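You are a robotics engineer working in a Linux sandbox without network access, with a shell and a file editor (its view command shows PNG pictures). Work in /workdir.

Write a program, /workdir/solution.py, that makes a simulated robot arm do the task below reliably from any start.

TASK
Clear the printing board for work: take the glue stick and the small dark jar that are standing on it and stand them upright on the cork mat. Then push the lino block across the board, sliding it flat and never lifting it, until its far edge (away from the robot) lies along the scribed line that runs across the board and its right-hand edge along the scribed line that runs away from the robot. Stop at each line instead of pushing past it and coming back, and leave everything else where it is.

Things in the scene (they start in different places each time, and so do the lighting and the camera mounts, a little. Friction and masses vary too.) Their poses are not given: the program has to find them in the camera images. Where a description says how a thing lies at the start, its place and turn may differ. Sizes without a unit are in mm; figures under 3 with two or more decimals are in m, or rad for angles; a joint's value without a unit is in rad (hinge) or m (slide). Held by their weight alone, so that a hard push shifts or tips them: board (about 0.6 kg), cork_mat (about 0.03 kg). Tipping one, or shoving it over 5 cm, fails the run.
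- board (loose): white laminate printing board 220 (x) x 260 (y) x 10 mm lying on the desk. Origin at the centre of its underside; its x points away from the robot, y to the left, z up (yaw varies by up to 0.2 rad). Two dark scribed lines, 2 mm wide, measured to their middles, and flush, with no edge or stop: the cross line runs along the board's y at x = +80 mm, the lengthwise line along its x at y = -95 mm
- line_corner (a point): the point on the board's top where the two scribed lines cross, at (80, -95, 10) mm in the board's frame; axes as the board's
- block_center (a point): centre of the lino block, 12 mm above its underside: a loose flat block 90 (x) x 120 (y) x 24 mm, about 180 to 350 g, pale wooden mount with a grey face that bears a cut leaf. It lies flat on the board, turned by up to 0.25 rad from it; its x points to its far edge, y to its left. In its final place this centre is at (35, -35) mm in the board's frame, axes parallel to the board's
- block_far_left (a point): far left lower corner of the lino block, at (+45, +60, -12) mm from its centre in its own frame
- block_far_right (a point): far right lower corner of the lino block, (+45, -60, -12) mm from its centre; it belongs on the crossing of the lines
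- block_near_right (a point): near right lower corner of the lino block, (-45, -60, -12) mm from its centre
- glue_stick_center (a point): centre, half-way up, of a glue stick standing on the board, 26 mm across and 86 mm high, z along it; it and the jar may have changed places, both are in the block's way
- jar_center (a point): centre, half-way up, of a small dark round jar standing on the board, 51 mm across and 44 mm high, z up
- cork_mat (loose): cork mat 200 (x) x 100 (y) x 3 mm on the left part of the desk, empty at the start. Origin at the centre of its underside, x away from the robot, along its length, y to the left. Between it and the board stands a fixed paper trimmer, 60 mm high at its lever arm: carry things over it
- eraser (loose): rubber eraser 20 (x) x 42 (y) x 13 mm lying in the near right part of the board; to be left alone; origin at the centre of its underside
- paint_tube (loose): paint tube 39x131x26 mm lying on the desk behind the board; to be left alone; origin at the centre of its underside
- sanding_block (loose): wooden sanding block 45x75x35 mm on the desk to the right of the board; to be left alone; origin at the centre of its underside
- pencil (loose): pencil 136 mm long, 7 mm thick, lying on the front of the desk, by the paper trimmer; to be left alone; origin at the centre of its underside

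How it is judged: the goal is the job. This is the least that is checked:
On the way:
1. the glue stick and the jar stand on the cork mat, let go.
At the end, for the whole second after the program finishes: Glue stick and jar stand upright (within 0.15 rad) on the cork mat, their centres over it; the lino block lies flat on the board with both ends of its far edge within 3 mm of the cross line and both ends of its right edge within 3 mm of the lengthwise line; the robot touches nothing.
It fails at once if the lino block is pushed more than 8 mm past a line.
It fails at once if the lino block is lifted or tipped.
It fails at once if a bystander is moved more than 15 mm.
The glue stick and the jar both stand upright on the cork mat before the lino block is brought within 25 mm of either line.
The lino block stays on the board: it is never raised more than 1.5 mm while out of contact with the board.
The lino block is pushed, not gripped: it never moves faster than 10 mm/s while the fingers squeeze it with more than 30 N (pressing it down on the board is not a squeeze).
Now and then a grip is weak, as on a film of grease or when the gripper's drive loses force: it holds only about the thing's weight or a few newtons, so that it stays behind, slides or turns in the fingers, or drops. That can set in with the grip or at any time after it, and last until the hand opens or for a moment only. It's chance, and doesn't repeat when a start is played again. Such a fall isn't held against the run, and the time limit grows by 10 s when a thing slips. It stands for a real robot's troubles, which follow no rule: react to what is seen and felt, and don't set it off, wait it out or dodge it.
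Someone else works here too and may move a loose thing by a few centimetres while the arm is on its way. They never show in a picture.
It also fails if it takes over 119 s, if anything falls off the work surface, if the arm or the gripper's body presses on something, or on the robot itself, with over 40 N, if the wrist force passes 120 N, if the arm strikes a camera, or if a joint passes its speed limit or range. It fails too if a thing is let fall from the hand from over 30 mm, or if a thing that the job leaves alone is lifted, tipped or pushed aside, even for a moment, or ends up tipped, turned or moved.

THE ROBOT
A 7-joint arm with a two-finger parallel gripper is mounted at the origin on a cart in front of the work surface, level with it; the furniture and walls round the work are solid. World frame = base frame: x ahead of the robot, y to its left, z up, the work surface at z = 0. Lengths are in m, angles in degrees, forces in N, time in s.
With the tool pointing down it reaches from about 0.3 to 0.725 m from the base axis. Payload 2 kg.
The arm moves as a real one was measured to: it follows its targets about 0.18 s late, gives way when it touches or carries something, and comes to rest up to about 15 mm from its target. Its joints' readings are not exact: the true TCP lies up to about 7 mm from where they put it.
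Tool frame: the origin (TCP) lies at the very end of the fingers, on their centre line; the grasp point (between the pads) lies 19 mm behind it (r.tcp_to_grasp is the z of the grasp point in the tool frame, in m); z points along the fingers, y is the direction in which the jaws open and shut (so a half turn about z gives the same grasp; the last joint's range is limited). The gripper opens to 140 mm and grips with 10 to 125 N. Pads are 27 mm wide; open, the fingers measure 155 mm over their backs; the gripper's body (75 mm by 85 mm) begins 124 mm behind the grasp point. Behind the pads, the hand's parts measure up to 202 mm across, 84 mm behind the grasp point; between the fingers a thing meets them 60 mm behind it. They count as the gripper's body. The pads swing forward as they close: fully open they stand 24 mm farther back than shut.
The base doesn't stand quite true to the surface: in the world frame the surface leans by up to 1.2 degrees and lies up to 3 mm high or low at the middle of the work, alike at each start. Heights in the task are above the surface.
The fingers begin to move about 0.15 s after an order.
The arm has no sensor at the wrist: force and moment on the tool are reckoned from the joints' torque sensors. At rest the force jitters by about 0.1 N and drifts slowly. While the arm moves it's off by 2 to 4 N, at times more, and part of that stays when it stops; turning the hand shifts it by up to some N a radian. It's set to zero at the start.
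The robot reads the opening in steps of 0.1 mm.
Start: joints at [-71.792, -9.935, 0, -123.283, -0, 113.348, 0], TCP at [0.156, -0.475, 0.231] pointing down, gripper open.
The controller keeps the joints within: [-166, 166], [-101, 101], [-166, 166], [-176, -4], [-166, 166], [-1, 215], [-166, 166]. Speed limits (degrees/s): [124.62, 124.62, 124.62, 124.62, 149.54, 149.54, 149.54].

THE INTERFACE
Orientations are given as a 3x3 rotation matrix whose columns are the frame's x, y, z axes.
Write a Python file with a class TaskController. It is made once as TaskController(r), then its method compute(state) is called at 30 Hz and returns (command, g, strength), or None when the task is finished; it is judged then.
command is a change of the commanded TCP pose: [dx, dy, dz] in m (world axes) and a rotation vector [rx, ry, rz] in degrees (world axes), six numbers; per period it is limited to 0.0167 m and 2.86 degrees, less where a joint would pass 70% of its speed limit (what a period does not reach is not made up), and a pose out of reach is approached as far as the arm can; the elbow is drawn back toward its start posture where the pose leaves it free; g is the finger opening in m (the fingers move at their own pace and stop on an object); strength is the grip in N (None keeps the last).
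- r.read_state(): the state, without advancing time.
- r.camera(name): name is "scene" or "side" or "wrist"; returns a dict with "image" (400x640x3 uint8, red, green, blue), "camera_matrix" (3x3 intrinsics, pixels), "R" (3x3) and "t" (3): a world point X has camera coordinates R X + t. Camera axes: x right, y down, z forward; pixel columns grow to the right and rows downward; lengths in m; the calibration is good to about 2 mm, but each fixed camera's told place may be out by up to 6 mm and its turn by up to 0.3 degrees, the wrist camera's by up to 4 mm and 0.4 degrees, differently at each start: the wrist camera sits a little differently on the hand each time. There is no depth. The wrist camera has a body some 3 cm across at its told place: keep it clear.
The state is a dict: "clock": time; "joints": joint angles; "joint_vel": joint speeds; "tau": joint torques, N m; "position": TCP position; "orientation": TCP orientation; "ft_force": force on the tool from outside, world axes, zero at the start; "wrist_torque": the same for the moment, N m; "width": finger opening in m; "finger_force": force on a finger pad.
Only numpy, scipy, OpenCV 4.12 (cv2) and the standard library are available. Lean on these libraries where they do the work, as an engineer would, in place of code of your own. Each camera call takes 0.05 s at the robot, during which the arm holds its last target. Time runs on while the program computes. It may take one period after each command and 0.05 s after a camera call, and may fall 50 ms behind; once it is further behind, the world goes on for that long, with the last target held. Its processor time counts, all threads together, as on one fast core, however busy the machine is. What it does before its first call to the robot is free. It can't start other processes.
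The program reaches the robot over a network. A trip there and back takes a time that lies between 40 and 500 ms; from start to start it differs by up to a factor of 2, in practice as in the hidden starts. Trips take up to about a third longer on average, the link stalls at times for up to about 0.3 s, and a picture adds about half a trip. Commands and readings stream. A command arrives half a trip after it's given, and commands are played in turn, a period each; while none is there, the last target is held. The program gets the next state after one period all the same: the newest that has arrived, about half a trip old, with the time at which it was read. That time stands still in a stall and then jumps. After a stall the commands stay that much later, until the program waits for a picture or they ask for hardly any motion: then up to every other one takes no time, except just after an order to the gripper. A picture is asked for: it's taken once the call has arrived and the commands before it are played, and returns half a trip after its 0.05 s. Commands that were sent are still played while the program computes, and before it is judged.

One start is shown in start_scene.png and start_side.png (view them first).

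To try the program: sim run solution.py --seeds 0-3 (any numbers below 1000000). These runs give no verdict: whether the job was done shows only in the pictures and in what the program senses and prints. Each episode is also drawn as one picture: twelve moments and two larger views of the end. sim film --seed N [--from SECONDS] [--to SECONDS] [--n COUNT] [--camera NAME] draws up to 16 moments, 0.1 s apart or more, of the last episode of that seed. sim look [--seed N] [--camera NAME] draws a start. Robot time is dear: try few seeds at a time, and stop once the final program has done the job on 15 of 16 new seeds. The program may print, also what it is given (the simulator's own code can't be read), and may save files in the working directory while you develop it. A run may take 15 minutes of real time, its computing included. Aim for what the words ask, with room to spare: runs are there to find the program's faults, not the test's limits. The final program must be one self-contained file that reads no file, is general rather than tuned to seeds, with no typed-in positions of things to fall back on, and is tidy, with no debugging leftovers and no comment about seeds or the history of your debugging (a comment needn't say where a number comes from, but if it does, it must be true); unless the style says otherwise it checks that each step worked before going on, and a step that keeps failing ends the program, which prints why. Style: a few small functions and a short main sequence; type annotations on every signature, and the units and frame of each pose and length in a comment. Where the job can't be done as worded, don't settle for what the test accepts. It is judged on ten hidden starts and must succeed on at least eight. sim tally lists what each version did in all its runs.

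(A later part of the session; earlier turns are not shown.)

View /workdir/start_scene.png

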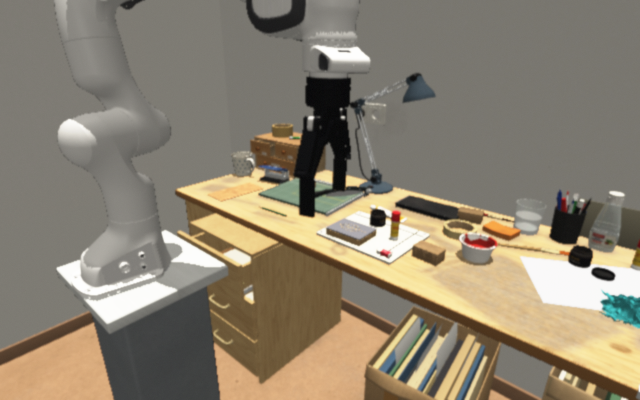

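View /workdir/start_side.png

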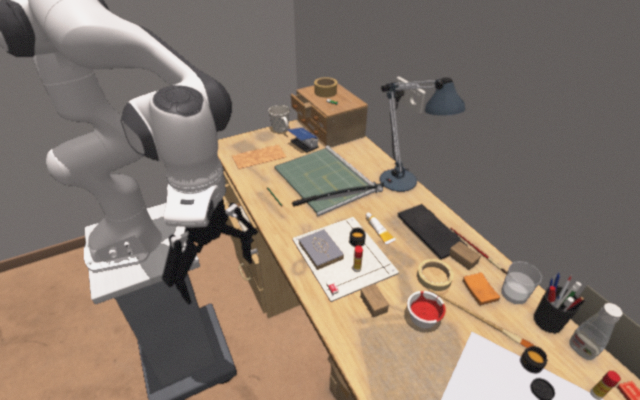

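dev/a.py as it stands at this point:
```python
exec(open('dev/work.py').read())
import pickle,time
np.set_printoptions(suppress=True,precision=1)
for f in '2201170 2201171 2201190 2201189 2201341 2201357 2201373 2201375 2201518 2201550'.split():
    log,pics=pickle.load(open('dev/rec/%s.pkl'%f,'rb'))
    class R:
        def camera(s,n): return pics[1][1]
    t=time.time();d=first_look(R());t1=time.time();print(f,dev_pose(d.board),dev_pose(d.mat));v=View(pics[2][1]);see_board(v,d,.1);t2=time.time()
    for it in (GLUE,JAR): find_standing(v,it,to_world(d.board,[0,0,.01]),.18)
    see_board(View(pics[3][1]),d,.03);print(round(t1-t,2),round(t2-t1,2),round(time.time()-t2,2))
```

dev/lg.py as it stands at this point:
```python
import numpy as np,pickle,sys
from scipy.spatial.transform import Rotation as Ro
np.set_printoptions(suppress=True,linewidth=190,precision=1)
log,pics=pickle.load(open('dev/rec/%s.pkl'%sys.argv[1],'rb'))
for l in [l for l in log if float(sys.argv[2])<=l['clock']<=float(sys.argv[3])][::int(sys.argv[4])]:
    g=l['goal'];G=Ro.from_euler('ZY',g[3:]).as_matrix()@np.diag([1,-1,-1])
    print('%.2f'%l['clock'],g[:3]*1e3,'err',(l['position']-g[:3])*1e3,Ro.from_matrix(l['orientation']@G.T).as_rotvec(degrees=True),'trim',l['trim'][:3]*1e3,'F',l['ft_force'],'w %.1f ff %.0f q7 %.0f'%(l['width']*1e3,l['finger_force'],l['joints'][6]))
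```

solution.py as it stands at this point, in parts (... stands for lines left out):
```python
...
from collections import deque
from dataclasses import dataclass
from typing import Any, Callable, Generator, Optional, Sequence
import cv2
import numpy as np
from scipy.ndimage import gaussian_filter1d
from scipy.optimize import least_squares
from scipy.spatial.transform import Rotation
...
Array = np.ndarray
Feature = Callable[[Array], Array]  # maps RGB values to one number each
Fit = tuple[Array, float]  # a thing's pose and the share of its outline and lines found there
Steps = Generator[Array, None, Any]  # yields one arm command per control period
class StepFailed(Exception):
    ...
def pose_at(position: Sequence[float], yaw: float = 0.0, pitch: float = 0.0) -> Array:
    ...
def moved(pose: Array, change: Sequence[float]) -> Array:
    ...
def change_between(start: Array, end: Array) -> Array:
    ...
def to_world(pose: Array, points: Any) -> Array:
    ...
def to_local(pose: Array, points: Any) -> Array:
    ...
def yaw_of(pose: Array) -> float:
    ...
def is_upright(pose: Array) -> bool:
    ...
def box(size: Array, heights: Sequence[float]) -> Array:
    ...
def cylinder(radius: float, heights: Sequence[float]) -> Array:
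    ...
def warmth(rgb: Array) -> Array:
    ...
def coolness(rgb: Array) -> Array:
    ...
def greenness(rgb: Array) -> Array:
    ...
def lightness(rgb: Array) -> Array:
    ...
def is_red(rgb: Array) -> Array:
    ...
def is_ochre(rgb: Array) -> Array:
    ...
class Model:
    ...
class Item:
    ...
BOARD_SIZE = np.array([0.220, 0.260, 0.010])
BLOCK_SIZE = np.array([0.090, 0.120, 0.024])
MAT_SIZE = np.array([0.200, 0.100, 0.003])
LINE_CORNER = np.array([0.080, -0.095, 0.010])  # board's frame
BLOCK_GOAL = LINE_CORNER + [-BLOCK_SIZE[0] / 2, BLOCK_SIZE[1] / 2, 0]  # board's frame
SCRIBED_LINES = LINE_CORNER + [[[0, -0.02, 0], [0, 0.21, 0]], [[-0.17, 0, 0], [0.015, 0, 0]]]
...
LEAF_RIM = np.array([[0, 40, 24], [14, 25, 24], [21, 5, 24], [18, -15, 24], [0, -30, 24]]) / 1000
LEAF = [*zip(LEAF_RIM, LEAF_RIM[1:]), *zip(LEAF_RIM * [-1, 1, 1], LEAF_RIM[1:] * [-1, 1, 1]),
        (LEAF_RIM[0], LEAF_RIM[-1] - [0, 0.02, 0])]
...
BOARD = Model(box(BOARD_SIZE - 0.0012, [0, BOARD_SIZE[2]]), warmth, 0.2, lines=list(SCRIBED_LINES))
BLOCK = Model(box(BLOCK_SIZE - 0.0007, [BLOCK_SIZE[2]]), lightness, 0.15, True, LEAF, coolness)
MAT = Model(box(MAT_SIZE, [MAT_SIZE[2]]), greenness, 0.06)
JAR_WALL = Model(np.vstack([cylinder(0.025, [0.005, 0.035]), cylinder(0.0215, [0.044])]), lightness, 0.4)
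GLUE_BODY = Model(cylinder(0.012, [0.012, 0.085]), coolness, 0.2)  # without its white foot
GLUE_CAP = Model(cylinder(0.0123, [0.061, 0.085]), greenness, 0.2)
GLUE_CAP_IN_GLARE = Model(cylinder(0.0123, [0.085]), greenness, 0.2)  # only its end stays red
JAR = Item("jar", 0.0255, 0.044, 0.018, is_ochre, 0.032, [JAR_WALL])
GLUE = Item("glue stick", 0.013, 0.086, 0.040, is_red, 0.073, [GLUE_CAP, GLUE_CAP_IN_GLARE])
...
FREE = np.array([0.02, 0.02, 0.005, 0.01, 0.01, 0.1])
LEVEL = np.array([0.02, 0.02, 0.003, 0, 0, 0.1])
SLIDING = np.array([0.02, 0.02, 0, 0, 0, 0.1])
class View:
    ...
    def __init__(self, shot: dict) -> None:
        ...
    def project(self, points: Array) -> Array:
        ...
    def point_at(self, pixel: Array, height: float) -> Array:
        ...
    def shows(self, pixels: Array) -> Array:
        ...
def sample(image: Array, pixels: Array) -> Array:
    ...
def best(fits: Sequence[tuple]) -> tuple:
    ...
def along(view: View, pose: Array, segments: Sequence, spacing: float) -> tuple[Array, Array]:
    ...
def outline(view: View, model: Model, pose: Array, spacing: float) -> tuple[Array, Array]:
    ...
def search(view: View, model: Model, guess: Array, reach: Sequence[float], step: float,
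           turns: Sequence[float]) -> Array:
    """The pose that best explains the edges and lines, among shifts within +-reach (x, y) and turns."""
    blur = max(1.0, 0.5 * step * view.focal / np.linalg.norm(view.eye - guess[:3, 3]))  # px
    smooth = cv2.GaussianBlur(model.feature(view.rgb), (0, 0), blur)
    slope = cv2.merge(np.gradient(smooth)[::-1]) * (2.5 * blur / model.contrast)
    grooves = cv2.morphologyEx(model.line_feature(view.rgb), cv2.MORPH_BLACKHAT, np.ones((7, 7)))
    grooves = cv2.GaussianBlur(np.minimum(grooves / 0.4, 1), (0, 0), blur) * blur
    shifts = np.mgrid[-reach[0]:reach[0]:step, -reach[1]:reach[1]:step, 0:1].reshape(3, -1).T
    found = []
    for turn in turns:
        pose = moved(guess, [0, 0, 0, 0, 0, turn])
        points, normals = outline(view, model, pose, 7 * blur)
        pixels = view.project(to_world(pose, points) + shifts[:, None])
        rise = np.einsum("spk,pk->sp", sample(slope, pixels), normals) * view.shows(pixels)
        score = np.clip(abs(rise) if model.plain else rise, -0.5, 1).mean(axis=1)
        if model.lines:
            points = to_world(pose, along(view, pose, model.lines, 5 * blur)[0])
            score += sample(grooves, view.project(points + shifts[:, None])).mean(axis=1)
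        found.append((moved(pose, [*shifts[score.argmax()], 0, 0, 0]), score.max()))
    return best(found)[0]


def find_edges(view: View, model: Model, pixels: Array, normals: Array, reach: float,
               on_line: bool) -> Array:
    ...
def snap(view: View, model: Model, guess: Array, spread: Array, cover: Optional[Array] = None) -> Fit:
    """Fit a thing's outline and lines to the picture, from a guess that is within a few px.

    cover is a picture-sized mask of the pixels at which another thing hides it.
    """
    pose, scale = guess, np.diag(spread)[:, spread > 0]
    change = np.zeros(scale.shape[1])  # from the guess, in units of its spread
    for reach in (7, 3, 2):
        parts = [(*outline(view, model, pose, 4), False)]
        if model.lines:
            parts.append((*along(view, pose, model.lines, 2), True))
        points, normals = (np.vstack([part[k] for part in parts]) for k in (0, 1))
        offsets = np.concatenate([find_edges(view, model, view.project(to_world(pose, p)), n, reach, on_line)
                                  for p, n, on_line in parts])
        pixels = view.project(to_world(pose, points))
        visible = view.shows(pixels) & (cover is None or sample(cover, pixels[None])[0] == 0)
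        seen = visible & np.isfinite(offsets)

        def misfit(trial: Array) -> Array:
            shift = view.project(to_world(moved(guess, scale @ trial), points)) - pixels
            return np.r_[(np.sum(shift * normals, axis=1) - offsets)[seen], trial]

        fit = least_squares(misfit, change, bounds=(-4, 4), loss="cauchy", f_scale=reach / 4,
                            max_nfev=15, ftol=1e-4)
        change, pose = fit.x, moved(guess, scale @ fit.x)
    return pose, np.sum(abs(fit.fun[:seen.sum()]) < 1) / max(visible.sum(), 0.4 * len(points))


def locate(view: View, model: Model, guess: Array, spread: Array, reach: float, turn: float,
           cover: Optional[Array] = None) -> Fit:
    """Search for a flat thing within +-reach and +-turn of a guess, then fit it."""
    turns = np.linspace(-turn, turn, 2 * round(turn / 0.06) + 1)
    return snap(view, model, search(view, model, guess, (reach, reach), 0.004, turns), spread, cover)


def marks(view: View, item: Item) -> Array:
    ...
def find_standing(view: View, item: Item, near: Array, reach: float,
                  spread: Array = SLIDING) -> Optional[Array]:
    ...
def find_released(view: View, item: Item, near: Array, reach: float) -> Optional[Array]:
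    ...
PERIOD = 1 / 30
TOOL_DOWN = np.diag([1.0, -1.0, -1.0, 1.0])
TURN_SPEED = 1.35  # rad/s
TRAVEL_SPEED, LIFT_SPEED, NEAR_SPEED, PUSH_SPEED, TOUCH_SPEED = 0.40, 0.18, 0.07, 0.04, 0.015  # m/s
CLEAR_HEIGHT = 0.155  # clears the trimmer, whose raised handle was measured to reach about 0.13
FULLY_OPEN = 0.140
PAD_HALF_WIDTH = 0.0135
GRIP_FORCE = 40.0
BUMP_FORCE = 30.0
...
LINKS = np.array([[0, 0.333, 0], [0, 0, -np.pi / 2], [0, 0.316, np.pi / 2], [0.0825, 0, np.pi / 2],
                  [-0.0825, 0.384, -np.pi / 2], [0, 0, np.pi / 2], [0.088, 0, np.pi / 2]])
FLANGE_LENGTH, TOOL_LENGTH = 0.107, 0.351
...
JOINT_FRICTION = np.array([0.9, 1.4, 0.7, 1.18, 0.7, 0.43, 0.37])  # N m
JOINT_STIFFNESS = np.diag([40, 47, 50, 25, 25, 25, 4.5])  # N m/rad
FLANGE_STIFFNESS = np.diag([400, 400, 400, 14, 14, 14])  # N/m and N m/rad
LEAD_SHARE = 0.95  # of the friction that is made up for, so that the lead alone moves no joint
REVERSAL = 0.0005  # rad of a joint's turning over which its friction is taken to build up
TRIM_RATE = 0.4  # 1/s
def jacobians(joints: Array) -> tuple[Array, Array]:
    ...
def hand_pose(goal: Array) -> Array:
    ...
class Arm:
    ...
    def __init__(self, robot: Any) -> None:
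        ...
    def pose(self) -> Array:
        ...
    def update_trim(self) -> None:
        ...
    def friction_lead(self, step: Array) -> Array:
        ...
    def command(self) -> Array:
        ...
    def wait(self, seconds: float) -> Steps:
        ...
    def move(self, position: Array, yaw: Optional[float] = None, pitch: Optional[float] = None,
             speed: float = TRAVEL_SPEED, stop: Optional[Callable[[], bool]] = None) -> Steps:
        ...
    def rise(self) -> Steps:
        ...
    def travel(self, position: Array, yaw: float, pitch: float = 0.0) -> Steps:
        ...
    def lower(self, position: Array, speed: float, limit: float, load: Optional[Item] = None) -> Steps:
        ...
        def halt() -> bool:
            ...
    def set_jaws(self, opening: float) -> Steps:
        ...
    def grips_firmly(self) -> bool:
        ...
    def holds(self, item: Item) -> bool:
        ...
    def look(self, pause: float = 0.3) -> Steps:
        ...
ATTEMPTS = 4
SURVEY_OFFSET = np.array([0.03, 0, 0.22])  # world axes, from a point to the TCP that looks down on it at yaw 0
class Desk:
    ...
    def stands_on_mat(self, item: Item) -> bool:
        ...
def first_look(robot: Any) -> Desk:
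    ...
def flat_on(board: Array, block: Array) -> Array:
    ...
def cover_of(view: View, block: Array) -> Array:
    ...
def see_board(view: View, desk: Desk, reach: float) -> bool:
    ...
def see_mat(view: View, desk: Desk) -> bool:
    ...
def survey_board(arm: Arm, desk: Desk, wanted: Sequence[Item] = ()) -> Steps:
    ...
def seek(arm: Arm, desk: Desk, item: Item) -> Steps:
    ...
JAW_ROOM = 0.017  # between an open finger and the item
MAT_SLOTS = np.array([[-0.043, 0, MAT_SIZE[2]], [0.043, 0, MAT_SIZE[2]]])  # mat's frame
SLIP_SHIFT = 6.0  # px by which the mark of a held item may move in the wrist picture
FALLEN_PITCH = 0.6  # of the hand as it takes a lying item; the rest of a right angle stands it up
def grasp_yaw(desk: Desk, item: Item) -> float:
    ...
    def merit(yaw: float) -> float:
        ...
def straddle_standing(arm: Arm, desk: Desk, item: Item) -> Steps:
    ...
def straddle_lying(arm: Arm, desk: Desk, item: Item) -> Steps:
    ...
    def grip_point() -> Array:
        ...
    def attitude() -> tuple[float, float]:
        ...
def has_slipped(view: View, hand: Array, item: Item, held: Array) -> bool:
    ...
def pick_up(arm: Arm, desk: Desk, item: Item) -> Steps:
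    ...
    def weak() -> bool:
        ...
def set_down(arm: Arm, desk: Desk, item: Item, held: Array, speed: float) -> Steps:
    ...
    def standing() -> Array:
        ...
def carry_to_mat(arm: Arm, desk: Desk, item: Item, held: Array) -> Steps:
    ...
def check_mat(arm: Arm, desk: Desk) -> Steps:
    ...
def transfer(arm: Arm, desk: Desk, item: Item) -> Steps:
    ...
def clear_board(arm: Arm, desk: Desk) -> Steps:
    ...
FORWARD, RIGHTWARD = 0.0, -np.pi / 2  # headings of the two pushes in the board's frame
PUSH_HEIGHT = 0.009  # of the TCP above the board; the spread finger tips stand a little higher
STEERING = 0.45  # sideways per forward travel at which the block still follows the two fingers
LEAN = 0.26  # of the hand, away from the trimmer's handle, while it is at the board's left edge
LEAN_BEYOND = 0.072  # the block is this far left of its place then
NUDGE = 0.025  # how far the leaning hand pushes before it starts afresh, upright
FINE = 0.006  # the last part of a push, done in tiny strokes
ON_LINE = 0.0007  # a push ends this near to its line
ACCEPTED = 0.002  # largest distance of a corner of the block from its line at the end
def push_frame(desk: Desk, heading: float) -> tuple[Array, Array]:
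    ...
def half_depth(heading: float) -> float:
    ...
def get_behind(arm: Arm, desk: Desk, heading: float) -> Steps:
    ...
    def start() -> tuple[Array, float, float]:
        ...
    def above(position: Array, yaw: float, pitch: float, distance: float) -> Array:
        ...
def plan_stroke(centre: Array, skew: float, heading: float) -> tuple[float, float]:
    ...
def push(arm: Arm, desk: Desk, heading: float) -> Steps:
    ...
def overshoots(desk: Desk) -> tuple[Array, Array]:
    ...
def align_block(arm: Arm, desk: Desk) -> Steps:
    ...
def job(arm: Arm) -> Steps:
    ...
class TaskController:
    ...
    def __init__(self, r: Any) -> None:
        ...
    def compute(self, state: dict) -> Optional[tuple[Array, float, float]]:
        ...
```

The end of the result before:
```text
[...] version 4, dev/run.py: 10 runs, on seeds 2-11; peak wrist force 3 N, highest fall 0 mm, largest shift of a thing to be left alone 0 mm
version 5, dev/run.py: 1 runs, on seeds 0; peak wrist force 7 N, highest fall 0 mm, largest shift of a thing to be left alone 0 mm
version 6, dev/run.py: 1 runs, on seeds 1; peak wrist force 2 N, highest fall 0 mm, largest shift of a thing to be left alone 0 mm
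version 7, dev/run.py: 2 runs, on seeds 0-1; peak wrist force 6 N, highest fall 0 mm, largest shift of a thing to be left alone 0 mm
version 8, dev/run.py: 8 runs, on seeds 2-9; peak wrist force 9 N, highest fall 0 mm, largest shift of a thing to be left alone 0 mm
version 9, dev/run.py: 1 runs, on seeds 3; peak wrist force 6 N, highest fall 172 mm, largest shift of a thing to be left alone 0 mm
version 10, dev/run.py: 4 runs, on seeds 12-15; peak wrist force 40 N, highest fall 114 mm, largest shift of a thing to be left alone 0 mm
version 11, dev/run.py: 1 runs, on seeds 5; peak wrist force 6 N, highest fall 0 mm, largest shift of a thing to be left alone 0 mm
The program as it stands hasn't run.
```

```bash
cd /workdir && sed -n 312,650p dev/work.py; cat dev/hooks.py
```

```text
    feet = [view.point_at(pixel, near[2] + item.mark_height) - [0, 0, item.mark_height]
            for pixel in marks(view, item)]
    pose, match = best([snap(view, model, pose_at(foot), spread) for model in item.tops
                        for foot in feet if np.linalg.norm(foot - near) < reach])
    print("   standing", item.name, pose is not None and (pose[:3, 3] * 1e3).round(1), round(match, 2))  # DEV
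    return pose_at(pose[:3, 3]) if match > 0.55 else None


def find_released(view: View, item: Item, near: Array, reach: float) -> Optional[Array]:
    """As find_standing, but at a less certain height, and the glue stick may be lying."""
    standing = find_standing(view, item, near, reach, LEVEL)
    if item is not GLUE:
        return standing
    fits = [] if standing is None else [(standing, snap(view, GLUE_BODY, standing, SLIDING)[1])]
    print("   body", best(fits)[1])  # DEV
    if best(fits)[1] > 0.65:
        return standing
    for pixel in marks(view, GLUE):
        cap = view.point_at(pixel, near[2] + GLUE.radius)
        if np.linalg.norm(cap - near) < reach + GLUE.mark_height:
            guesses = [pose_at(cap, yaw, np.pi / 2) @ pose_at([0, 0, -GLUE.mark_height])
                       for yaw in np.radians(np.arange(0, 360, 15))]
            fits += [snap(view, GLUE_BODY, guess, LEVEL) for guess in guesses]
    pose, match = best(fits)
    print("   lying", pose is not None and (pose[:3, 2:] * 1e3).T.round().tolist(), round(match, 2))  # DEV
    return pose if match > 0.6 else standing


# ---------------------------------------------------------------- the arm

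PERIOD = 1 / 30
TOOL_DOWN = np.diag([1.0, -1.0, -1.0, 1.0])
TURN_SPEED = 1.35  # rad/s
TRAVEL_SPEED, LIFT_SPEED, NEAR_SPEED, PUSH_SPEED, TOUCH_SPEED = 0.40, 0.18, 0.07, 0.04, 0.015  # m/s
CLEAR_HEIGHT = 0.155  # clears the trimmer, whose raised handle was measured to reach about 0.13
FULLY_OPEN = 0.140
PAD_HALF_WIDTH = 0.0135
GRIP_FORCE = 40.0
BUMP_FORCE = 30.0

# Links of the arm (a, d, alpha; modified Denavit-Hartenberg) and the TCP's distance from the last.
LINKS = np.array([[0, 0.333, 0], [0, 0, -np.pi / 2], [0, 0.316, np.pi / 2], [0.0825, 0, np.pi / 2],
                  [-0.0825, 0.384, -np.pi / 2], [0, 0, np.pi / 2], [0.088, 0, np.pi / 2]])
FLANGE_LENGTH, TOOL_LENGTH = 0.107, 0.351
# How the arm follows its command, fitted to a log of slow moves in free air.
JOINT_FRICTION = np.array([0.9, 1.4, 0.7, 1.18, 0.7, 0.43, 0.37])  # N m
JOINT_STIFFNESS = np.diag([40, 47, 50, 25, 25, 25, 4.5])  # N m/rad
FLANGE_STIFFNESS = np.diag([400, 400, 400, 14, 14, 14])  # N/m and N m/rad
LEAD_SHARE = 0.95  # of the friction that is made up for, so that the lead alone moves no joint
REVERSAL = 0.0005  # rad of a joint's turning over which its friction is taken to build up
TRIM_RATE = 0.4  # 1/s


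def jacobians(joints: Array) -> tuple[Array, Array]:
    """Jacobians (6x7, world axes) of the flange and of the TCP at joint angles."""
    frame, origins, axes = np.eye(4), [], []
    for (a, d, alpha), angle in zip(LINKS, joints):
        frame = frame @ moved(np.eye(4), [a, 0, 0, alpha, 0, 0]) @ moved(np.eye(4), [0, 0, d, 0, 0, angle])
        origins.append(frame[:3, 3])
        axes.append(frame[:3, 2])
    return tuple(np.c_[np.cross(axes, to_world(frame, [0, 0, length]) - origins), axes].T
                 for length in (FLANGE_LENGTH, TOOL_LENGTH))


def hand_pose(goal: Array) -> Array:
    """TCP pose for a goal [x, y, z, yaw, pitch].

    The yaw is the heading of the tool's x; it is not wrapped, so it tells how far the last joint is
    wound. At pitch 0 the fingers point down; a positive pitch leans the wrist toward that heading.
    The wrist camera sits on the tool's -x side.
    """
    return pose_at(goal[:3], goal[3], goal[4]) @ TOOL_DOWN


class Arm:
    """Moves the hand along goals and trims away the offset at which the arm follows them."""

    def __init__(self, robot: Any) -> None:
        self.robot = robot
        self.state = robot.read_state()
        self.sent = self.pose()  # the commanded TCP pose
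        self.goal = np.r_[self.sent[:3, 3], yaw_of(self.sent @ TOOL_DOWN), 0]
        self.trim = np.zeros(6)  # a change added to the goal, against any lasting offset
        self.sliding = np.zeros(7)  # the way each joint was last asked to turn, -1 to 1
        self.trimming = True  # off while pushing, when only what is seen may move the hand
        self.inching = False  # on for tiny strokes, which a change of the friction lead would swamp
        self.recent = deque([self.sent], maxlen=40)  # goal poses that the arm may still be following
        self.opening = FULLY_OPEN
        self.mount = np.linalg.inv(View(robot.camera("wrist")).camera) @ self.sent  # TCP, camera's frame

    def pose(self) -> Array:
        """The measured TCP pose."""
        pose = pose_at(self.state["position"])
        pose[:3, :3] = self.state["orientation"]
        return pose

    def update_trim(self) -> None:
        """Add up the error between the hand and the nearest recent goal, while it moves slowly."""
        if np.abs(self.state["joint_vel"]).max() > 25:  # degrees/s
            self.trim *= 0.95
            return
        pose, recent = self.pose(), np.array(self.recent)
        distance = np.sum(((recent - pose) * [0.07, 0.07, 0.07, 1]) ** 2, axis=(1, 2))
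        bound = np.repeat([0.02, 0.07], 3)
        error = np.clip(change_between(pose, recent[distance.argmin()]), -bound / 4, bound / 4)
        self.trim = np.clip(self.trim + TRIM_RATE * PERIOD * error, -bound, bound)

    def friction_lead(self, step: Array) -> Array:
        """By how much the command must lead for the joints to break free and follow a step."""
        flange, tool = jacobians(np.radians(self.state["joints"]))
        if not self.inching:
            turns = np.linalg.lstsq(np.delete(tool, 2, axis=1), step, rcond=None)[0]
            turns = np.insert(turns, 2, turns[0])  # the third joint is loaded as the first is
            self.sliding = np.clip(self.sliding + turns / REVERSAL, -1, 1)
        stiffness = JOINT_STIFFNESS + flange.T @ FLANGE_STIFFNESS @ flange
        return LEAD_SHARE * tool @ np.linalg.solve(stiffness, JOINT_FRICTION * self.sliding)

    def command(self) -> Array:
        """The next command: [dx, dy, dz] in m and a rotation vector in degrees, world axes."""
        self.recent.append(hand_pose(self.goal))
        if self.trimming:
            self.update_trim()
        lead = self.friction_lead(change_between(self.recent[-2], self.recent[-1]))
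        change = change_between(self.sent, moved(self.recent[-1], self.trim + lead))
        change /= max(1, np.linalg.norm(change[:3]) / 0.0165, np.linalg.norm(change[3:]) / 0.049)
        self.sent = moved(self.sent, change)
        return np.r_[change[:3], np.degrees(change[3:])]

    def wait(self, seconds: float) -> Steps:
        for _ in range(round(seconds / PERIOD)):
            yield self.command()

    def move(self, position: Array, yaw: Optional[float] = None, pitch: Optional[float] = None,
             speed: float = TRAVEL_SPEED, stop: Optional[Callable[[], bool]] = None) -> Steps:
        """Move the goal smoothly along a straight line. Returns True if stop() ended the move."""
        start, force = self.goal, self.state["ft_force"]
        run = np.r_[position, start[3] if yaw is None else yaw, start[4] if pitch is None else pitch] - start
        seconds = max(np.linalg.norm(run[:3]) / speed, np.linalg.norm(run[3:]) / TURN_SPEED)
        ramp = np.hanning(10 + round(min(50 * speed, 12)))[1:-1]
        pace = np.convolve(np.ones(int(seconds / PERIOD) + 1), ramp)
        for share in np.cumsum(pace) / pace.sum():
            if stop and stop():
                return True
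            if np.linalg.norm(self.state["ft_force"]) > np.linalg.norm(force) + BUMP_FORCE:
                raise StepFailed("the hand has run into something")
            self.goal = start + share * run
            yield self.command()
        return False

    def rise(self) -> Steps:
        """Go straight up to the clear height, unless already there."""
        if self.goal[2] < CLEAR_HEIGHT - 0.003:
            yield from self.move(np.r_[self.goal[:2], CLEAR_HEIGHT], speed=LIFT_SPEED)

    def travel(self, position: Array, yaw: float, pitch: float = 0.0) -> Steps:
        """Go to a pose by a way that is clear of everything on the desk."""
        yield from self.rise()
        yield from self.move(np.r_[position[:2], max(position[2], CLEAR_HEIGHT)], yaw, pitch)
        if position[2] < CLEAR_HEIGHT:
            yield from self.move(position, speed=LIFT_SPEED)

    def lower(self, position: Array, speed: float, limit: float, load: Optional[Item] = None) -> Steps:
        """Go down to a position. Halts and returns True if the upward force grows by limit or the load drops."""
        before = self.state["ft_force"][2]

        def halt() -> bool:
            return self.state["ft_force"][2] - before > limit or (load is not None and not self.holds(load))

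        halted = yield from self.move(position, speed=speed, stop=halt)
        if halted:
            self.goal = np.r_[self.goal[:2], self.state["position"][2], self.goal[3:]]
        return halted

    def set_jaws(self, opening: float) -> Steps:
        """Order an opening and wait until the fingers have reached it or have closed on something."""
        closing, self.opening = opening < self.opening, opening
        for _ in range(50):
            yield self.command()
            if abs(self.state["width"] - opening) < 0.002 or (closing and self.grips_firmly()):
                break

    def grips_firmly(self) -> bool:
        return self.state["finger_force"] > GRIP_FORCE / 2

    def holds(self, item: Item) -> bool:
        """Whether the fingers stand about as far apart as an item is wide."""
        return 0.7 < self.state["width"] / (2 * item.radius) < 1.2

    def look(self, pause: float = 0.3) -> Steps:
        """Let the arm come to rest; returns a wrist picture and the TCP pose at that moment."""
        yield from self.wait(pause)
        view = View(self.robot.camera("wrist"))
        return view, view.camera @ self.mount


# ---------------------------------------------------------------- keeping track of the desk

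ATTEMPTS = 4
SURVEY_OFFSET = np.array([0.03, 0, 0.22])  # world axes, from a point to the TCP that looks down on it at yaw 0


@dataclass
class Desk:
    """The latest known poses of the things."""
    board: Array
    mat: Array
    block: Array  # in the board's frame
    items: dict[Item, Array]
    contact: float = PAD_HALF_WIDTH + 0.007  # from the TCP to a pushed face; shrinks to what is seen

    def stands_on_mat(self, item: Item) -> bool:
        pose = self.items[item]
        room = MAT_SIZE / 2 - abs(to_local(self.mat, pose[:3, 3]))
        return is_upright(pose) and room[:2].min() > item.radius


def first_look(robot: Any) -> Desk:
    """Rough poses from the side picture: the board anywhere within reach, the mat on the left half."""
    view, turns = View(robot.camera("side")), np.linspace(-0.2, 0.2, 5)
    board = search(view, BOARD, pose_at([0.52, 0, 0]), (0.2, 0.6), 0.008, turns)
    mat = search(view, MAT, pose_at([0.52, 0.3, 0]), (0.2, 0.3), 0.006, turns)
    return Desk(board, mat, pose_at([0, 0, BOARD_SIZE[2]]), {})


def flat_on(board: Array, block: Array) -> Array:
    """The block's pose in the board's frame, laid flat on the board."""
    local = np.linalg.inv(board) @ block
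    return pose_at([*local[:2, 3], BOARD_SIZE[2]], yaw_of(local))


def cover_of(view: View, block: Array) -> Array:
    """A mask of the pixels at which the block hides the board, with a margin."""
    corners = view.project(to_world(block, box(BLOCK_SIZE + 0.008, [0, BLOCK_SIZE[2]])))
    mask = np.zeros(view.rgb.shape[:2], np.uint8)
    return cv2.fillConvexPoly(mask, cv2.convexHull(corners.astype(np.int32)), 255)


def see_board(view: View, desk: Desk, reach: float) -> bool:
    """Update the board and the block, sought within +-reach; False if either is not seen."""
    block, _ = locate(view, BLOCK, desk.board @ pose_at(desk.block[:3, 3]), LEVEL, reach, 0.36)
    cover = cover_of(view, block)
    board, match = snap(view, BOARD, desk.board, FREE, cover)
    if match < 0.75:
        found = locate(view, BOARD, desk.board, FREE, min(reach, 0.06), 0.18, cover)
        board, match = found if found[1] > match + 0.05 else (board, match)
    block, block_match = snap(view, BLOCK, board @ flat_on(board, block), SLIDING)
    print("   board", dev_pose(board), round(match, 2), "block", dev_pose(flat_on(board, block))[[0, 1, 5]], round(block_match, 2))  # DEV
    if match < 0.5 or block_match < 0.5:
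        return False
    desk.board, desk.block = board, flat_on(board, block)
    return True


def see_mat(view: View, desk: Desk) -> bool:
    """Update the mat, and with it what stands on it; False if it is not seen."""
    mat, match = locate(view, MAT, desk.mat, LEVEL, 0.07, 0.3)
    print("   mat", dev_pose(mat), round(match, 2))  # DEV
    if match < 0.55:
        return False
    for item in filter(desk.stands_on_mat, desk.items):
        desk.items[item] = mat @ np.linalg.inv(desk.mat) @ desk.items[item]
    desk.mat = mat
    return True


def survey_board(arm: Arm, desk: Desk, wanted: Sequence[Item] = ()) -> Steps:
    """Look at the board from above and find it, the block and the wanted items."""
    for attempt in range(ATTEMPTS):
        yield from arm.travel(desk.board[:3, 3] + SURVEY_OFFSET, -0.3 * attempt)
        view, _ = yield from arm.look()
        if see_board(view, desk, 0.1):
            top = to_world(desk.board, [0, 0, BOARD_SIZE[2]])
            found = {item: find_standing(view, item, top, 0.18) for item in wanted}
            if all(pose is not None for pose in found.values()):
                desk.items.update(found)
                return
    raise StepFailed("the board, or one of the things on it, cannot be found")


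def seek(arm: Arm, desk: Desk, item: Item) -> Steps:
    """Find an item that is not where it should be, looking around the place where it last was."""
    yield from arm.rise()
    arm.opening = FULLY_OPEN
    for offset in ([0, 0, 0], [0, 0.15, 0], [-0.1, 0, 0], [0, -0.15, 0], [0.1, 0, 0]):
        spot = np.r_[desk.items[item][:2, 3], desk.board[2, 3]] + offset
        yield from arm.travel(spot + SURVEY_OFFSET, 0)
        view, _ = yield from arm.look()
        pose = find_released(view, item, spot, 0.25)
        if pose is not None:
            desk.items[item] = pose
            return
    raise StepFailed(f"the {item.name} is lost, or lies so that it cannot be taken up again")


# ---------------------------------------------------------------- clearing the board

JAW_ROOM = 0.017  # between an open finger and the item
MAT_SLOTS = np.array([[-0.043, 0, MAT_SIZE[2]], [0.043, 0, MAT_SIZE[2]]])  # mat's frame
SLIP_SHIFT = 6.0  # px by which the mark of a held item may move in the wrist picture
FALLEN_PITCH = 0.6  # of the hand as it takes a lying item; the rest of a right angle stands it up


def grasp_yaw(desk: Desk, item: Item) -> float:
    """The hand's yaw at which the open fingers have most room, preferring little turning."""
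    fingers = np.array([[x, side * (item.radius + JAW_ROOM + depth), 0] for side in (-1, 1)
                        for x in (-PAD_HALF_WIDTH, 0, PAD_HALF_WIDTH) for depth in (0, 0.015)])

    def merit(yaw: float) -> float:
        points = to_world(pose_at(desk.items[item][:3, 3], yaw), fingers)
        beyond_block = abs(to_local(desk.board @ desk.block, points)) - BLOCK_SIZE / 2
        beyond_board = abs(to_local(desk.board, points)) - BOARD_SIZE / 2
        room = [0.02, beyond_block[:, :2].max(axis=1).min(), max(0.015 - beyond_board[:, :2].max(), 0)]
        room += [np.linalg.norm((points - pose[:3, 3])[:, :2], axis=1).min() - other.radius
                 for other, pose in desk.items.items() if other is not item]
        return min(room) - 0.005 * abs(yaw)

    return max(np.radians(np.arange(-100, 81, 10)), key=merit)


def straddle_standing(arm: Arm, desk: Desk, item: Item) -> Steps:
    """Bring the open fingers down on either side of a standing item; False if it is not there."""
    for _ in range(2 * ATTEMPTS):
        foot = desk.items[item][:3, 3]
        above = np.linalg.norm(arm.goal[:2] - foot[:2]) < 0.012
        if not above:
            yield from arm.travel(foot + [0, 0, item.height + 0.03], grasp_yaw(desk, item))
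        elif arm.goal[2] > foot[2] + item.height:
            yield from arm.move(foot + [0, 0, item.height + 0.02], speed=NEAR_SPEED)
            if (yield from arm.lower(foot + [0, 0, item.grip_height], NEAR_SPEED, 10)):
                return False
        view, hand = yield from arm.look(0.4)
        seen = find_standing(view, item, foot, 0.08)
        if seen is None:
            return False
        desk.items[item], miss = seen, np.r_[(seen - hand)[:2, 3], 0]
        print("   miss", to_local(hand, seen[:3, 3]) * 1e3)  # DEV
        if np.linalg.norm(seen[:3, 3] - foot) > 0.012:  # it has been moved, and the block may have too
            see_board(view, desk, 0.06)
        elif above:

import pickle as _pk, time as _tm, traceback as _tb
np.set_printoptions(suppress=True,linewidth=170,precision=1)
_Base=TaskController
class _R:
    def __init__(s,r): s.r=r; s.pics=[]; s.o=None
    def read_state(s): return s.r.read_state()
    def camera(s,n):
        c=s.r.camera(n); s.pics.append((n,c,s.o and s.o.arm.state)); return c
class TaskController(_Base):
    def __init__(s,r):
        s.rr=_R(r); s.log=[]; super().__init__(s.rr); s.rr.o=s; s.f='/workdir/dev/rec/%d.pkl'%(_tm.time()*1e4%1e9); s.n=0
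    def compute(s,st):
        try: c=super().compute(st)
        except Exception: print(_tb.format_exc()); c=None
        s.log.append(dict(st,goal=s.arm.goal.copy(),trim=s.arm.trim.copy(),g=s.arm.opening))
        if c is None or st['clock']>117 and not s.n:
            s.n=1;_pk.dump((s.log,s.rr.pics),open(s.f,'wb')); print('rec',s.f,st['clock'])
        return c
```

```bash
cd /workdir && cat > dev/mt.py <<'E'
exec(open('dev/work.py').read())
import pickle,sys,glob,time
np.set_printoptions(suppress=True,precision=1,linewidth=200)
ims=[]
for f in sys.argv[1:]:
    log,pics=pickle.load(open('dev/rec/%s.pkl'%f,'rb'))
    class R:
        def camera(s,n): return pics[1][1]
    d=first_look(R());print(f,'first',dev_pose(d.mat))
    first=True
    for i,(n,c,st) in enumerate(pics):
        if st and st['position'][1]>0.18 and n=='wrist' and st['clock']>8:
            v=View(c);prior=d.mat;print(i,'%.1f z%.3f'%(st['clock'],st['position'][2]),end='');see_mat(v,d)
            if first or f==sys.argv[1]:
                im=c['image'][...,::-1].copy()
                for p,col in((prior,(255,0,0)),(d.mat,(0,255,0))):
                    pt,nn=outline(v,MAT,p,6)
                    for a in v.project(to_world(p,pt)): cv2.circle(im,tuple(a.astype(int)),1,col,-1)
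                ims.append(im)
            first=False
while len(ims)%3: ims.append(ims[0]*0)
cv2.imwrite('dev/m.png',np.vstack([np.hstack(ims[i:i+3]) for i in range(0,len(ims),3)]))
E
python3 dev/mt.py 236619434 228458123 228333426 228299290 228254164 226627424 226628476
```

View /workdir/dev/m.png

```text
236619434 first [476.  282.    0.    0.    0.   -5.7]
6 15.3 z0.193   mat [543.5 274.8  -0.3   0.    0.   -9.6] 0.61
7 17.9 z0.060   mat [484.6 284.2  -2.6   0.    0.   -9.5] 0.8
8 23.4 z0.139   mat [484.2 286.6  -0.8   0.    0.   -9.7] 0.81
12 36.4 z0.176   mat [485.3 284.6  -1.    0.    0.   -9.7] 0.74
13 39.0 z0.066   mat [485.  283.3  -1.7   0.    0.   -9.5] 0.83
14 43.5 z0.142   mat [485.1 284.5  -1.6   0.    0.   -9.6] 0.89
228458123 first [494.  312.    0.    0.    0.   11.5]
9 24.7 z0.189   mat [513.8 315.6   1.    0.    0.   10.7] 0.86
10 31.3 z0.146   mat [494.7 306.8   1.3   0.    0.   10.6] 0.87
14 44.2 z0.169   mat [495.1 304.4   0.7   0.    0.   10.7] 0.77
15 50.4 z0.150   mat [495.4 304.4   1.2   0.    0.   10.7] 0.94
228333426 first [512. 270.   0.   0.   0.   0.]
6 14.7 z0.193   mat [523.5 284.3   1.7   0.    0.   -2. ] 0.86
7 21.6 z0.130   mat [531.9 299.5   2.    0.    0.   -2. ] 0.73
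11 35.1 z0.168   mat [533.  297.    2.    0.    0.   -2.2] 0.78
12 41.5 z0.130   mat [533.2 296.9   2.2   0.    0.   -2.2] 0.95
228299290 first [482.  312.    0.    0.    0.    5.7]
6 14.8 z0.196   mat [491.6 313.2  -0.6   0.    0.    8.7] 0.9
7 22.1 z0.140   mat [490.3 316.3   3.2   0.    0.    8.6] 0.86
11 35.7 z0.173   mat [491.6 312.9  -1.    0.    0.    8.7] 0.85
12 42.1 z0.142   mat [492.1 312.7  -0.1   0.    0.    8.7] 1.0
228254164 first [482. 264.   0.   0.   0.   0.]
6 15.6 z0.195   mat [485.  264.6   1.1   0.    0.   -2.7] 0.89
7 22.7 z0.117   mat [484.2 267.8   5.1   0.    0.   -2.7] 0.86
11 36.1 z0.172   mat [484.9 264.4   0.8   0.    0.   -2.7] 0.83
12 42.4 z0.133   mat [485.2 264.3   2.6   0.    0.   -2.8] 0.97
226627424 first [476.  282.    0.    0.    0.   -5.7]
6 15.3 z0.193   mat [484.9 284.5  -1.    0.    0.   -9.6] 0.87
7 22.2 z0.137   mat [484.2 287.   -0.5   0.    0.   -9.5] 0.78
11 35.4 z0.173   mat [485.2 284.4  -1.7   0.    0.   -9.6] 0.73
12 42.4 z0.113   mat [485.2 284.2  -1.5   0.    0.   -9.5] 0.91
226628476 first [494.  354.    0.    0.    0.  -11.5]
6 14.5 z0.192   mat [506.1 348.8  -1.2   0.    0.   -9.3] 0.9
7 21.2 z0.132   mat [522.4 342.7   1.6   0.    0.   -9.3] 0.89
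11 34.3 z0.172   mat [522.9 339.2  -0.3   0.    0.   -9.3] 0.86
12 41.0 z0.128   mat [523.2 339.3  -0.3   0.    0.   -9.3] 1.0
```

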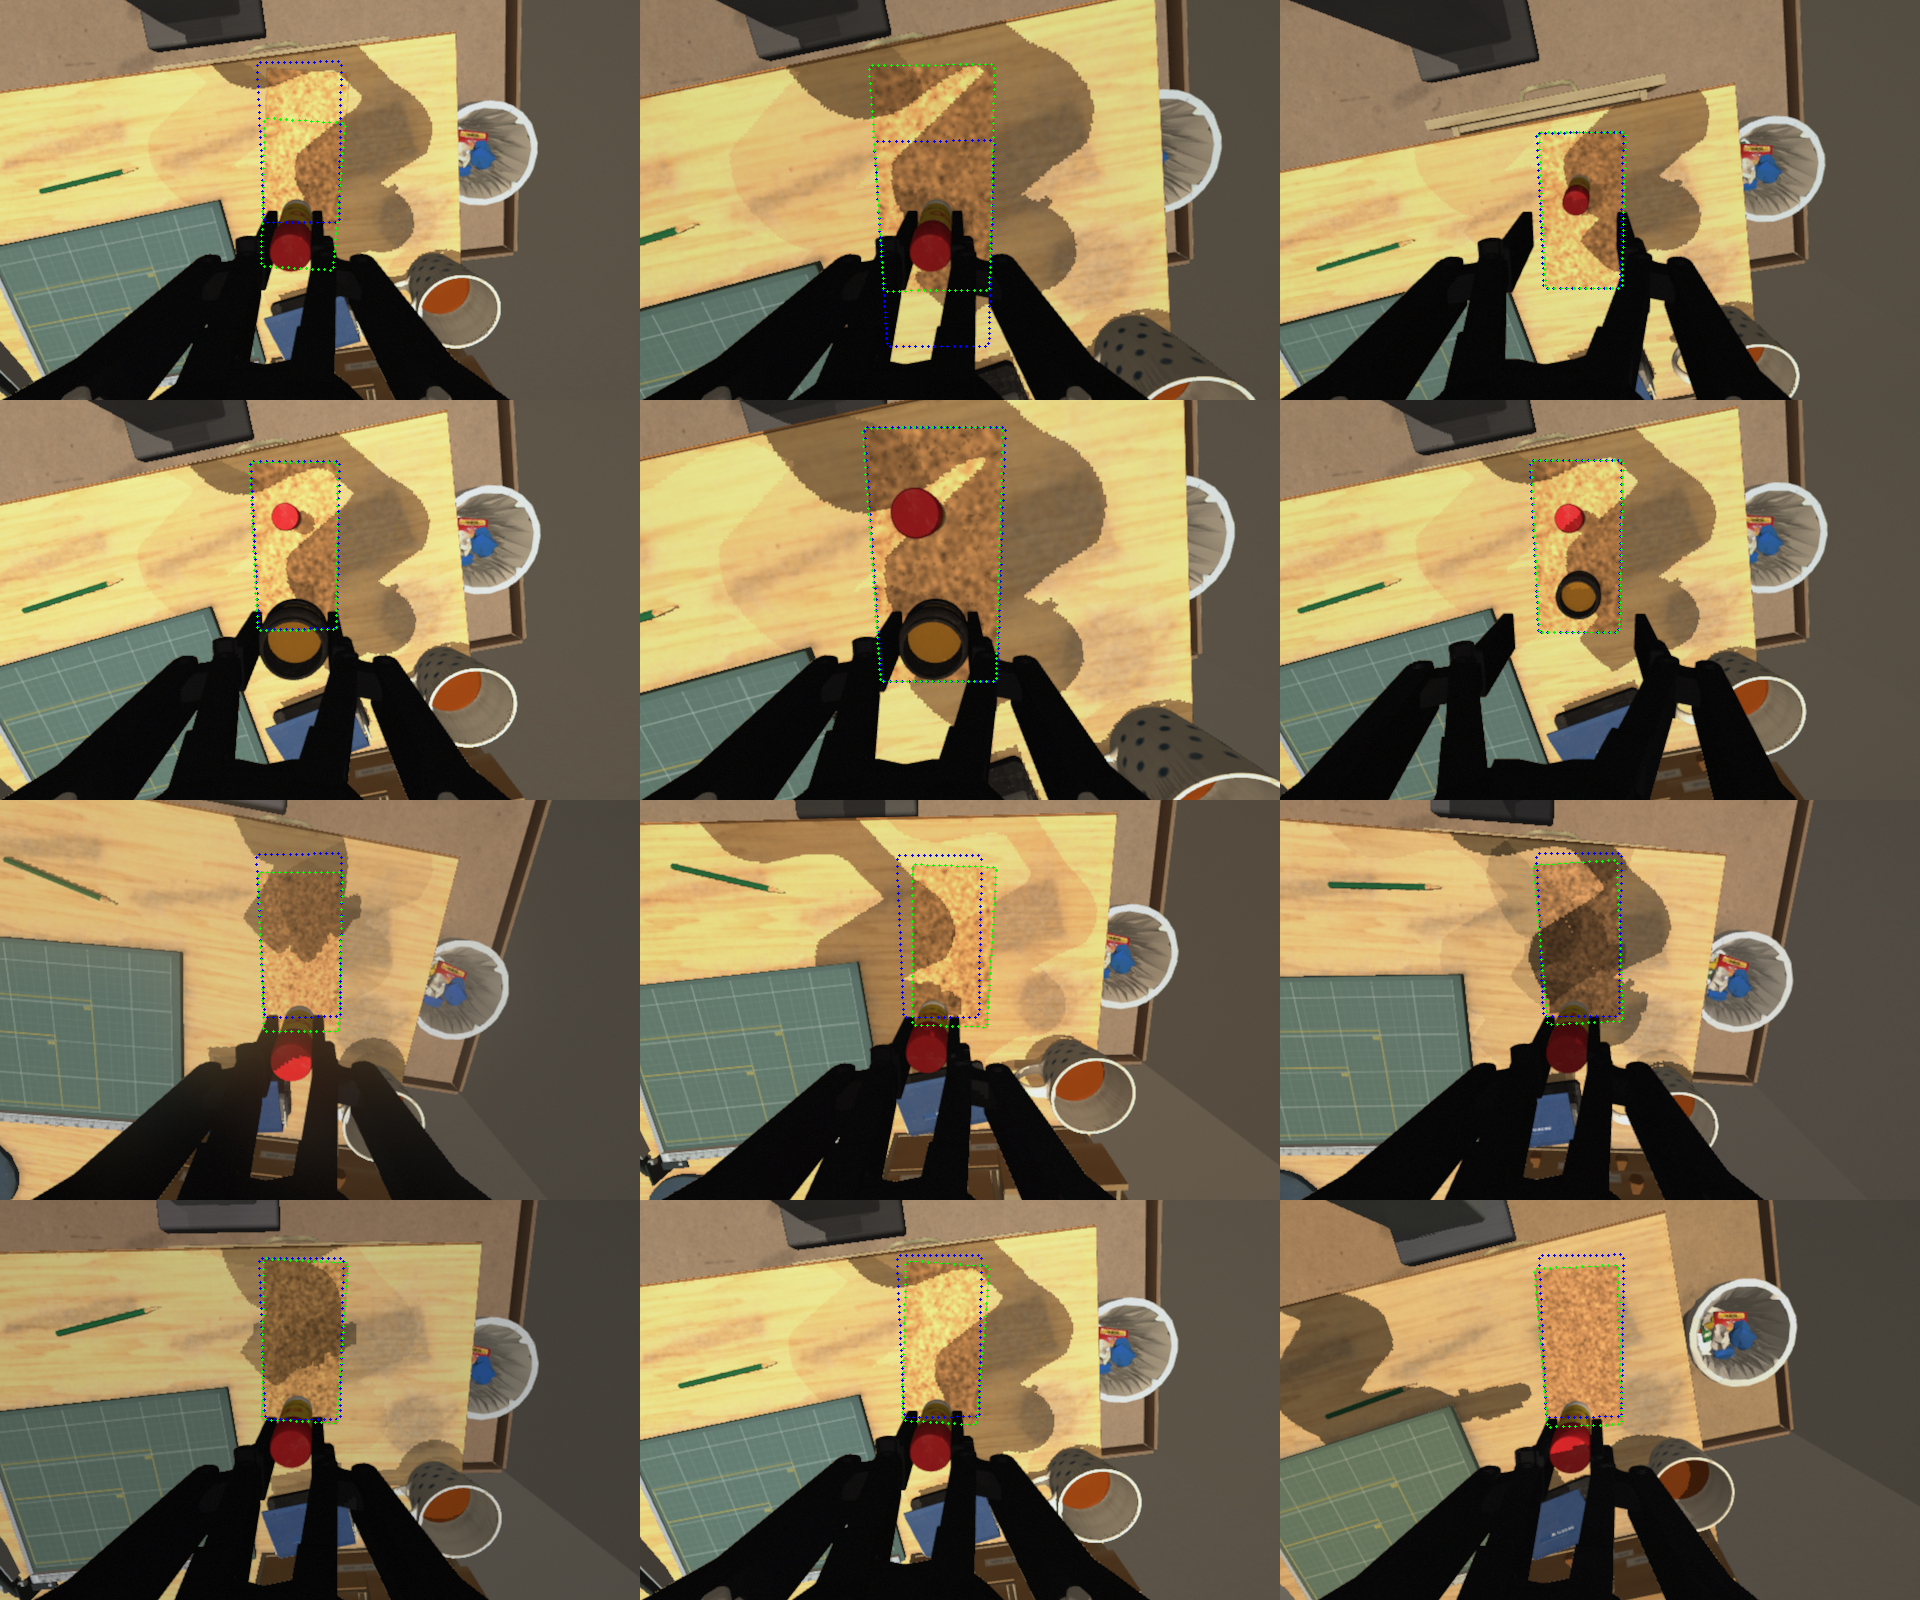

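```bash
cd /workdir && cat > dev/mt2.py <<'E'
exec(open('dev/work.py').read())
import pickle,sys,glob,time,io,contextlib
np.set_printoptions(suppress=True,precision=1,linewidth=200)
rng=np.random.default_rng(0)
fs='236619434 231837252 228458123 228333426 228299290 228254164 226627424 226628476 226628393 226632489 2224414 2207013 233954368 233953504 233949459 233954318'.split()
bad=n=0;T=0;ms=[]
for f in fs:
    log,pics=pickle.load(open('dev/rec/%s.pkl'%f,'rb'))
    class R:
        def camera(s,n): return pics[1][1]
    d=first_look(R());cur=d.mat
    for i,(nm,c,st) in enumerate(pics):
        if st and st['position'][1]>0.22 and nm=='wrist' and st['clock']>8 and c['R'][2,2]<-0.85:
            v=View(c)
            tr,m=best([locate(v,MAT,moved(cur,[dx,dy,0,0,0,0]),LEVEL,0.016,0.2) for dx in(-.025,0,.025) for dy in(-.025,0,.025)])
            if m<0.65: print(f,i,'no truth',m);continue
            cur=tr
            for k in range(8):
                a=rng.uniform(0,6.28);r=rng.uniform(0,0.055)
                d.mat=moved(tr,[r*np.cos(a),r*np.sin(a),-tr[2,3]*(k%2),0,0,rng.uniform(-.12,.12)])
                t=time.process_time()
                with contextlib.redirect_stdout(io.StringIO()) as o: ok=see_mat(v,d)
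                T+=time.process_time()-t;n+=1
                e=np.linalg.norm((d.mat-tr)[:2,3])
                if not ok or e>0.006: bad+=1;print(f,i,'z%.2f'%st['position'][2],ok,'err %.0f'%(e*1e3),'true %.2f'%m,o.getvalue().split()[-1])
                else: ms.append(float(o.getvalue().split()[-1]))
print(bad,n,T/n,np.percentile(ms,[0,2,10,50]))
E
python3 dev/mt2.py
```

```text
236619434 6 z0.19 True err 59 true 0.77 0.62
236619434 6 z0.19 True err 59 true 0.77 0.61
236619434 12 z0.18 True err 31 true 0.74 0.61
236619434 12 z0.18 True err 31 true 0.74 0.61
236619434 12 z0.18 True err 21 true 0.74 0.62
236619434 12 z0.18 True err 44 true 0.74 0.67
228333426 6 z0.19 True err 45 true 0.86 0.62
228333426 6 z0.19 True err 45 true 0.86 0.62
228333426 11 z0.17 True err 29 true 0.78 0.58
228333426 11 z0.17 True err 32 true 0.78 0.59
228333426 11 z0.17 True err 29 true 0.78 0.58
228333426 11 z0.17 True err 29 true 0.78 0.56
226627424 11 z0.17 True err 44 true 0.73 0.61
2207013 6 z0.19 True err 16 true 0.87 0.68
14 512 0.09752544592968768 [0.7 0.7 0.8 0.9]
```

```bash
cd /workdir && cp dev/work.py dev/work_old.py && python3 - <<'E'
s=open('dev/work.py').read()
s=s.replace('''           turns: Sequence[float]) -> Array:
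    """The pose that best explains the edges and lines, among shifts within +-reach (x, y) and turns."""
''','''           turns: Sequence[float], cover: Optional[Array] = None) -> Array:
    """The pose that best explains the edges and lines, among shifts within +-reach (x, y) and turns.

    cover is a picture-sized mask of the pixels at which another thing hides it.
    """
''')
s=s.replace('''(2.5 * blur / model.contrast)
''','''(2.5 * blur / model.contrast)
    if cover is not None:
        slope[cover > 0] = 0
''')
s=s.replace('''    """Fit a thing's outline and lines to the picture, from a guess that is within a few px.

    cover is a picture-sized mask of the pixels at which another thing hides it.
    """
''','''    """Fit a thing's uncovered outline and lines to the picture, from a guess that is within a few px."""
''')
s=s.replace("search(view, model, guess, (reach, reach), 0.004, turns), spread, cover)","search(view, model, guess, (reach, reach), 0.004, turns, cover), spread, cover)")
s=s.replace('''    mat, match = locate(view, MAT, desk.mat, LEVEL, 0.07, 0.3)
''','''    hand_or_load = (view.rgb.max(axis=2) < 35) | is_red(view.rgb)
    cover = cv2.dilate(cv2.morphologyEx(hand_or_load.astype(np.uint8), cv2.MORPH_OPEN, np.ones((5, 5))),
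                       np.ones((11, 11)))
    mat, match = locate(view, MAT, desk.mat, LEVEL, 0.07, 0.3, cover)
''')
open('dev/work.py','w').write(s)
E
python3 dev/mt2.py
```

```text
228333426 11 z0.17 True err 30 true 0.78 0.67
1 512 0.12050708912695315 [0.7 0.8 0.8 0.9]
```

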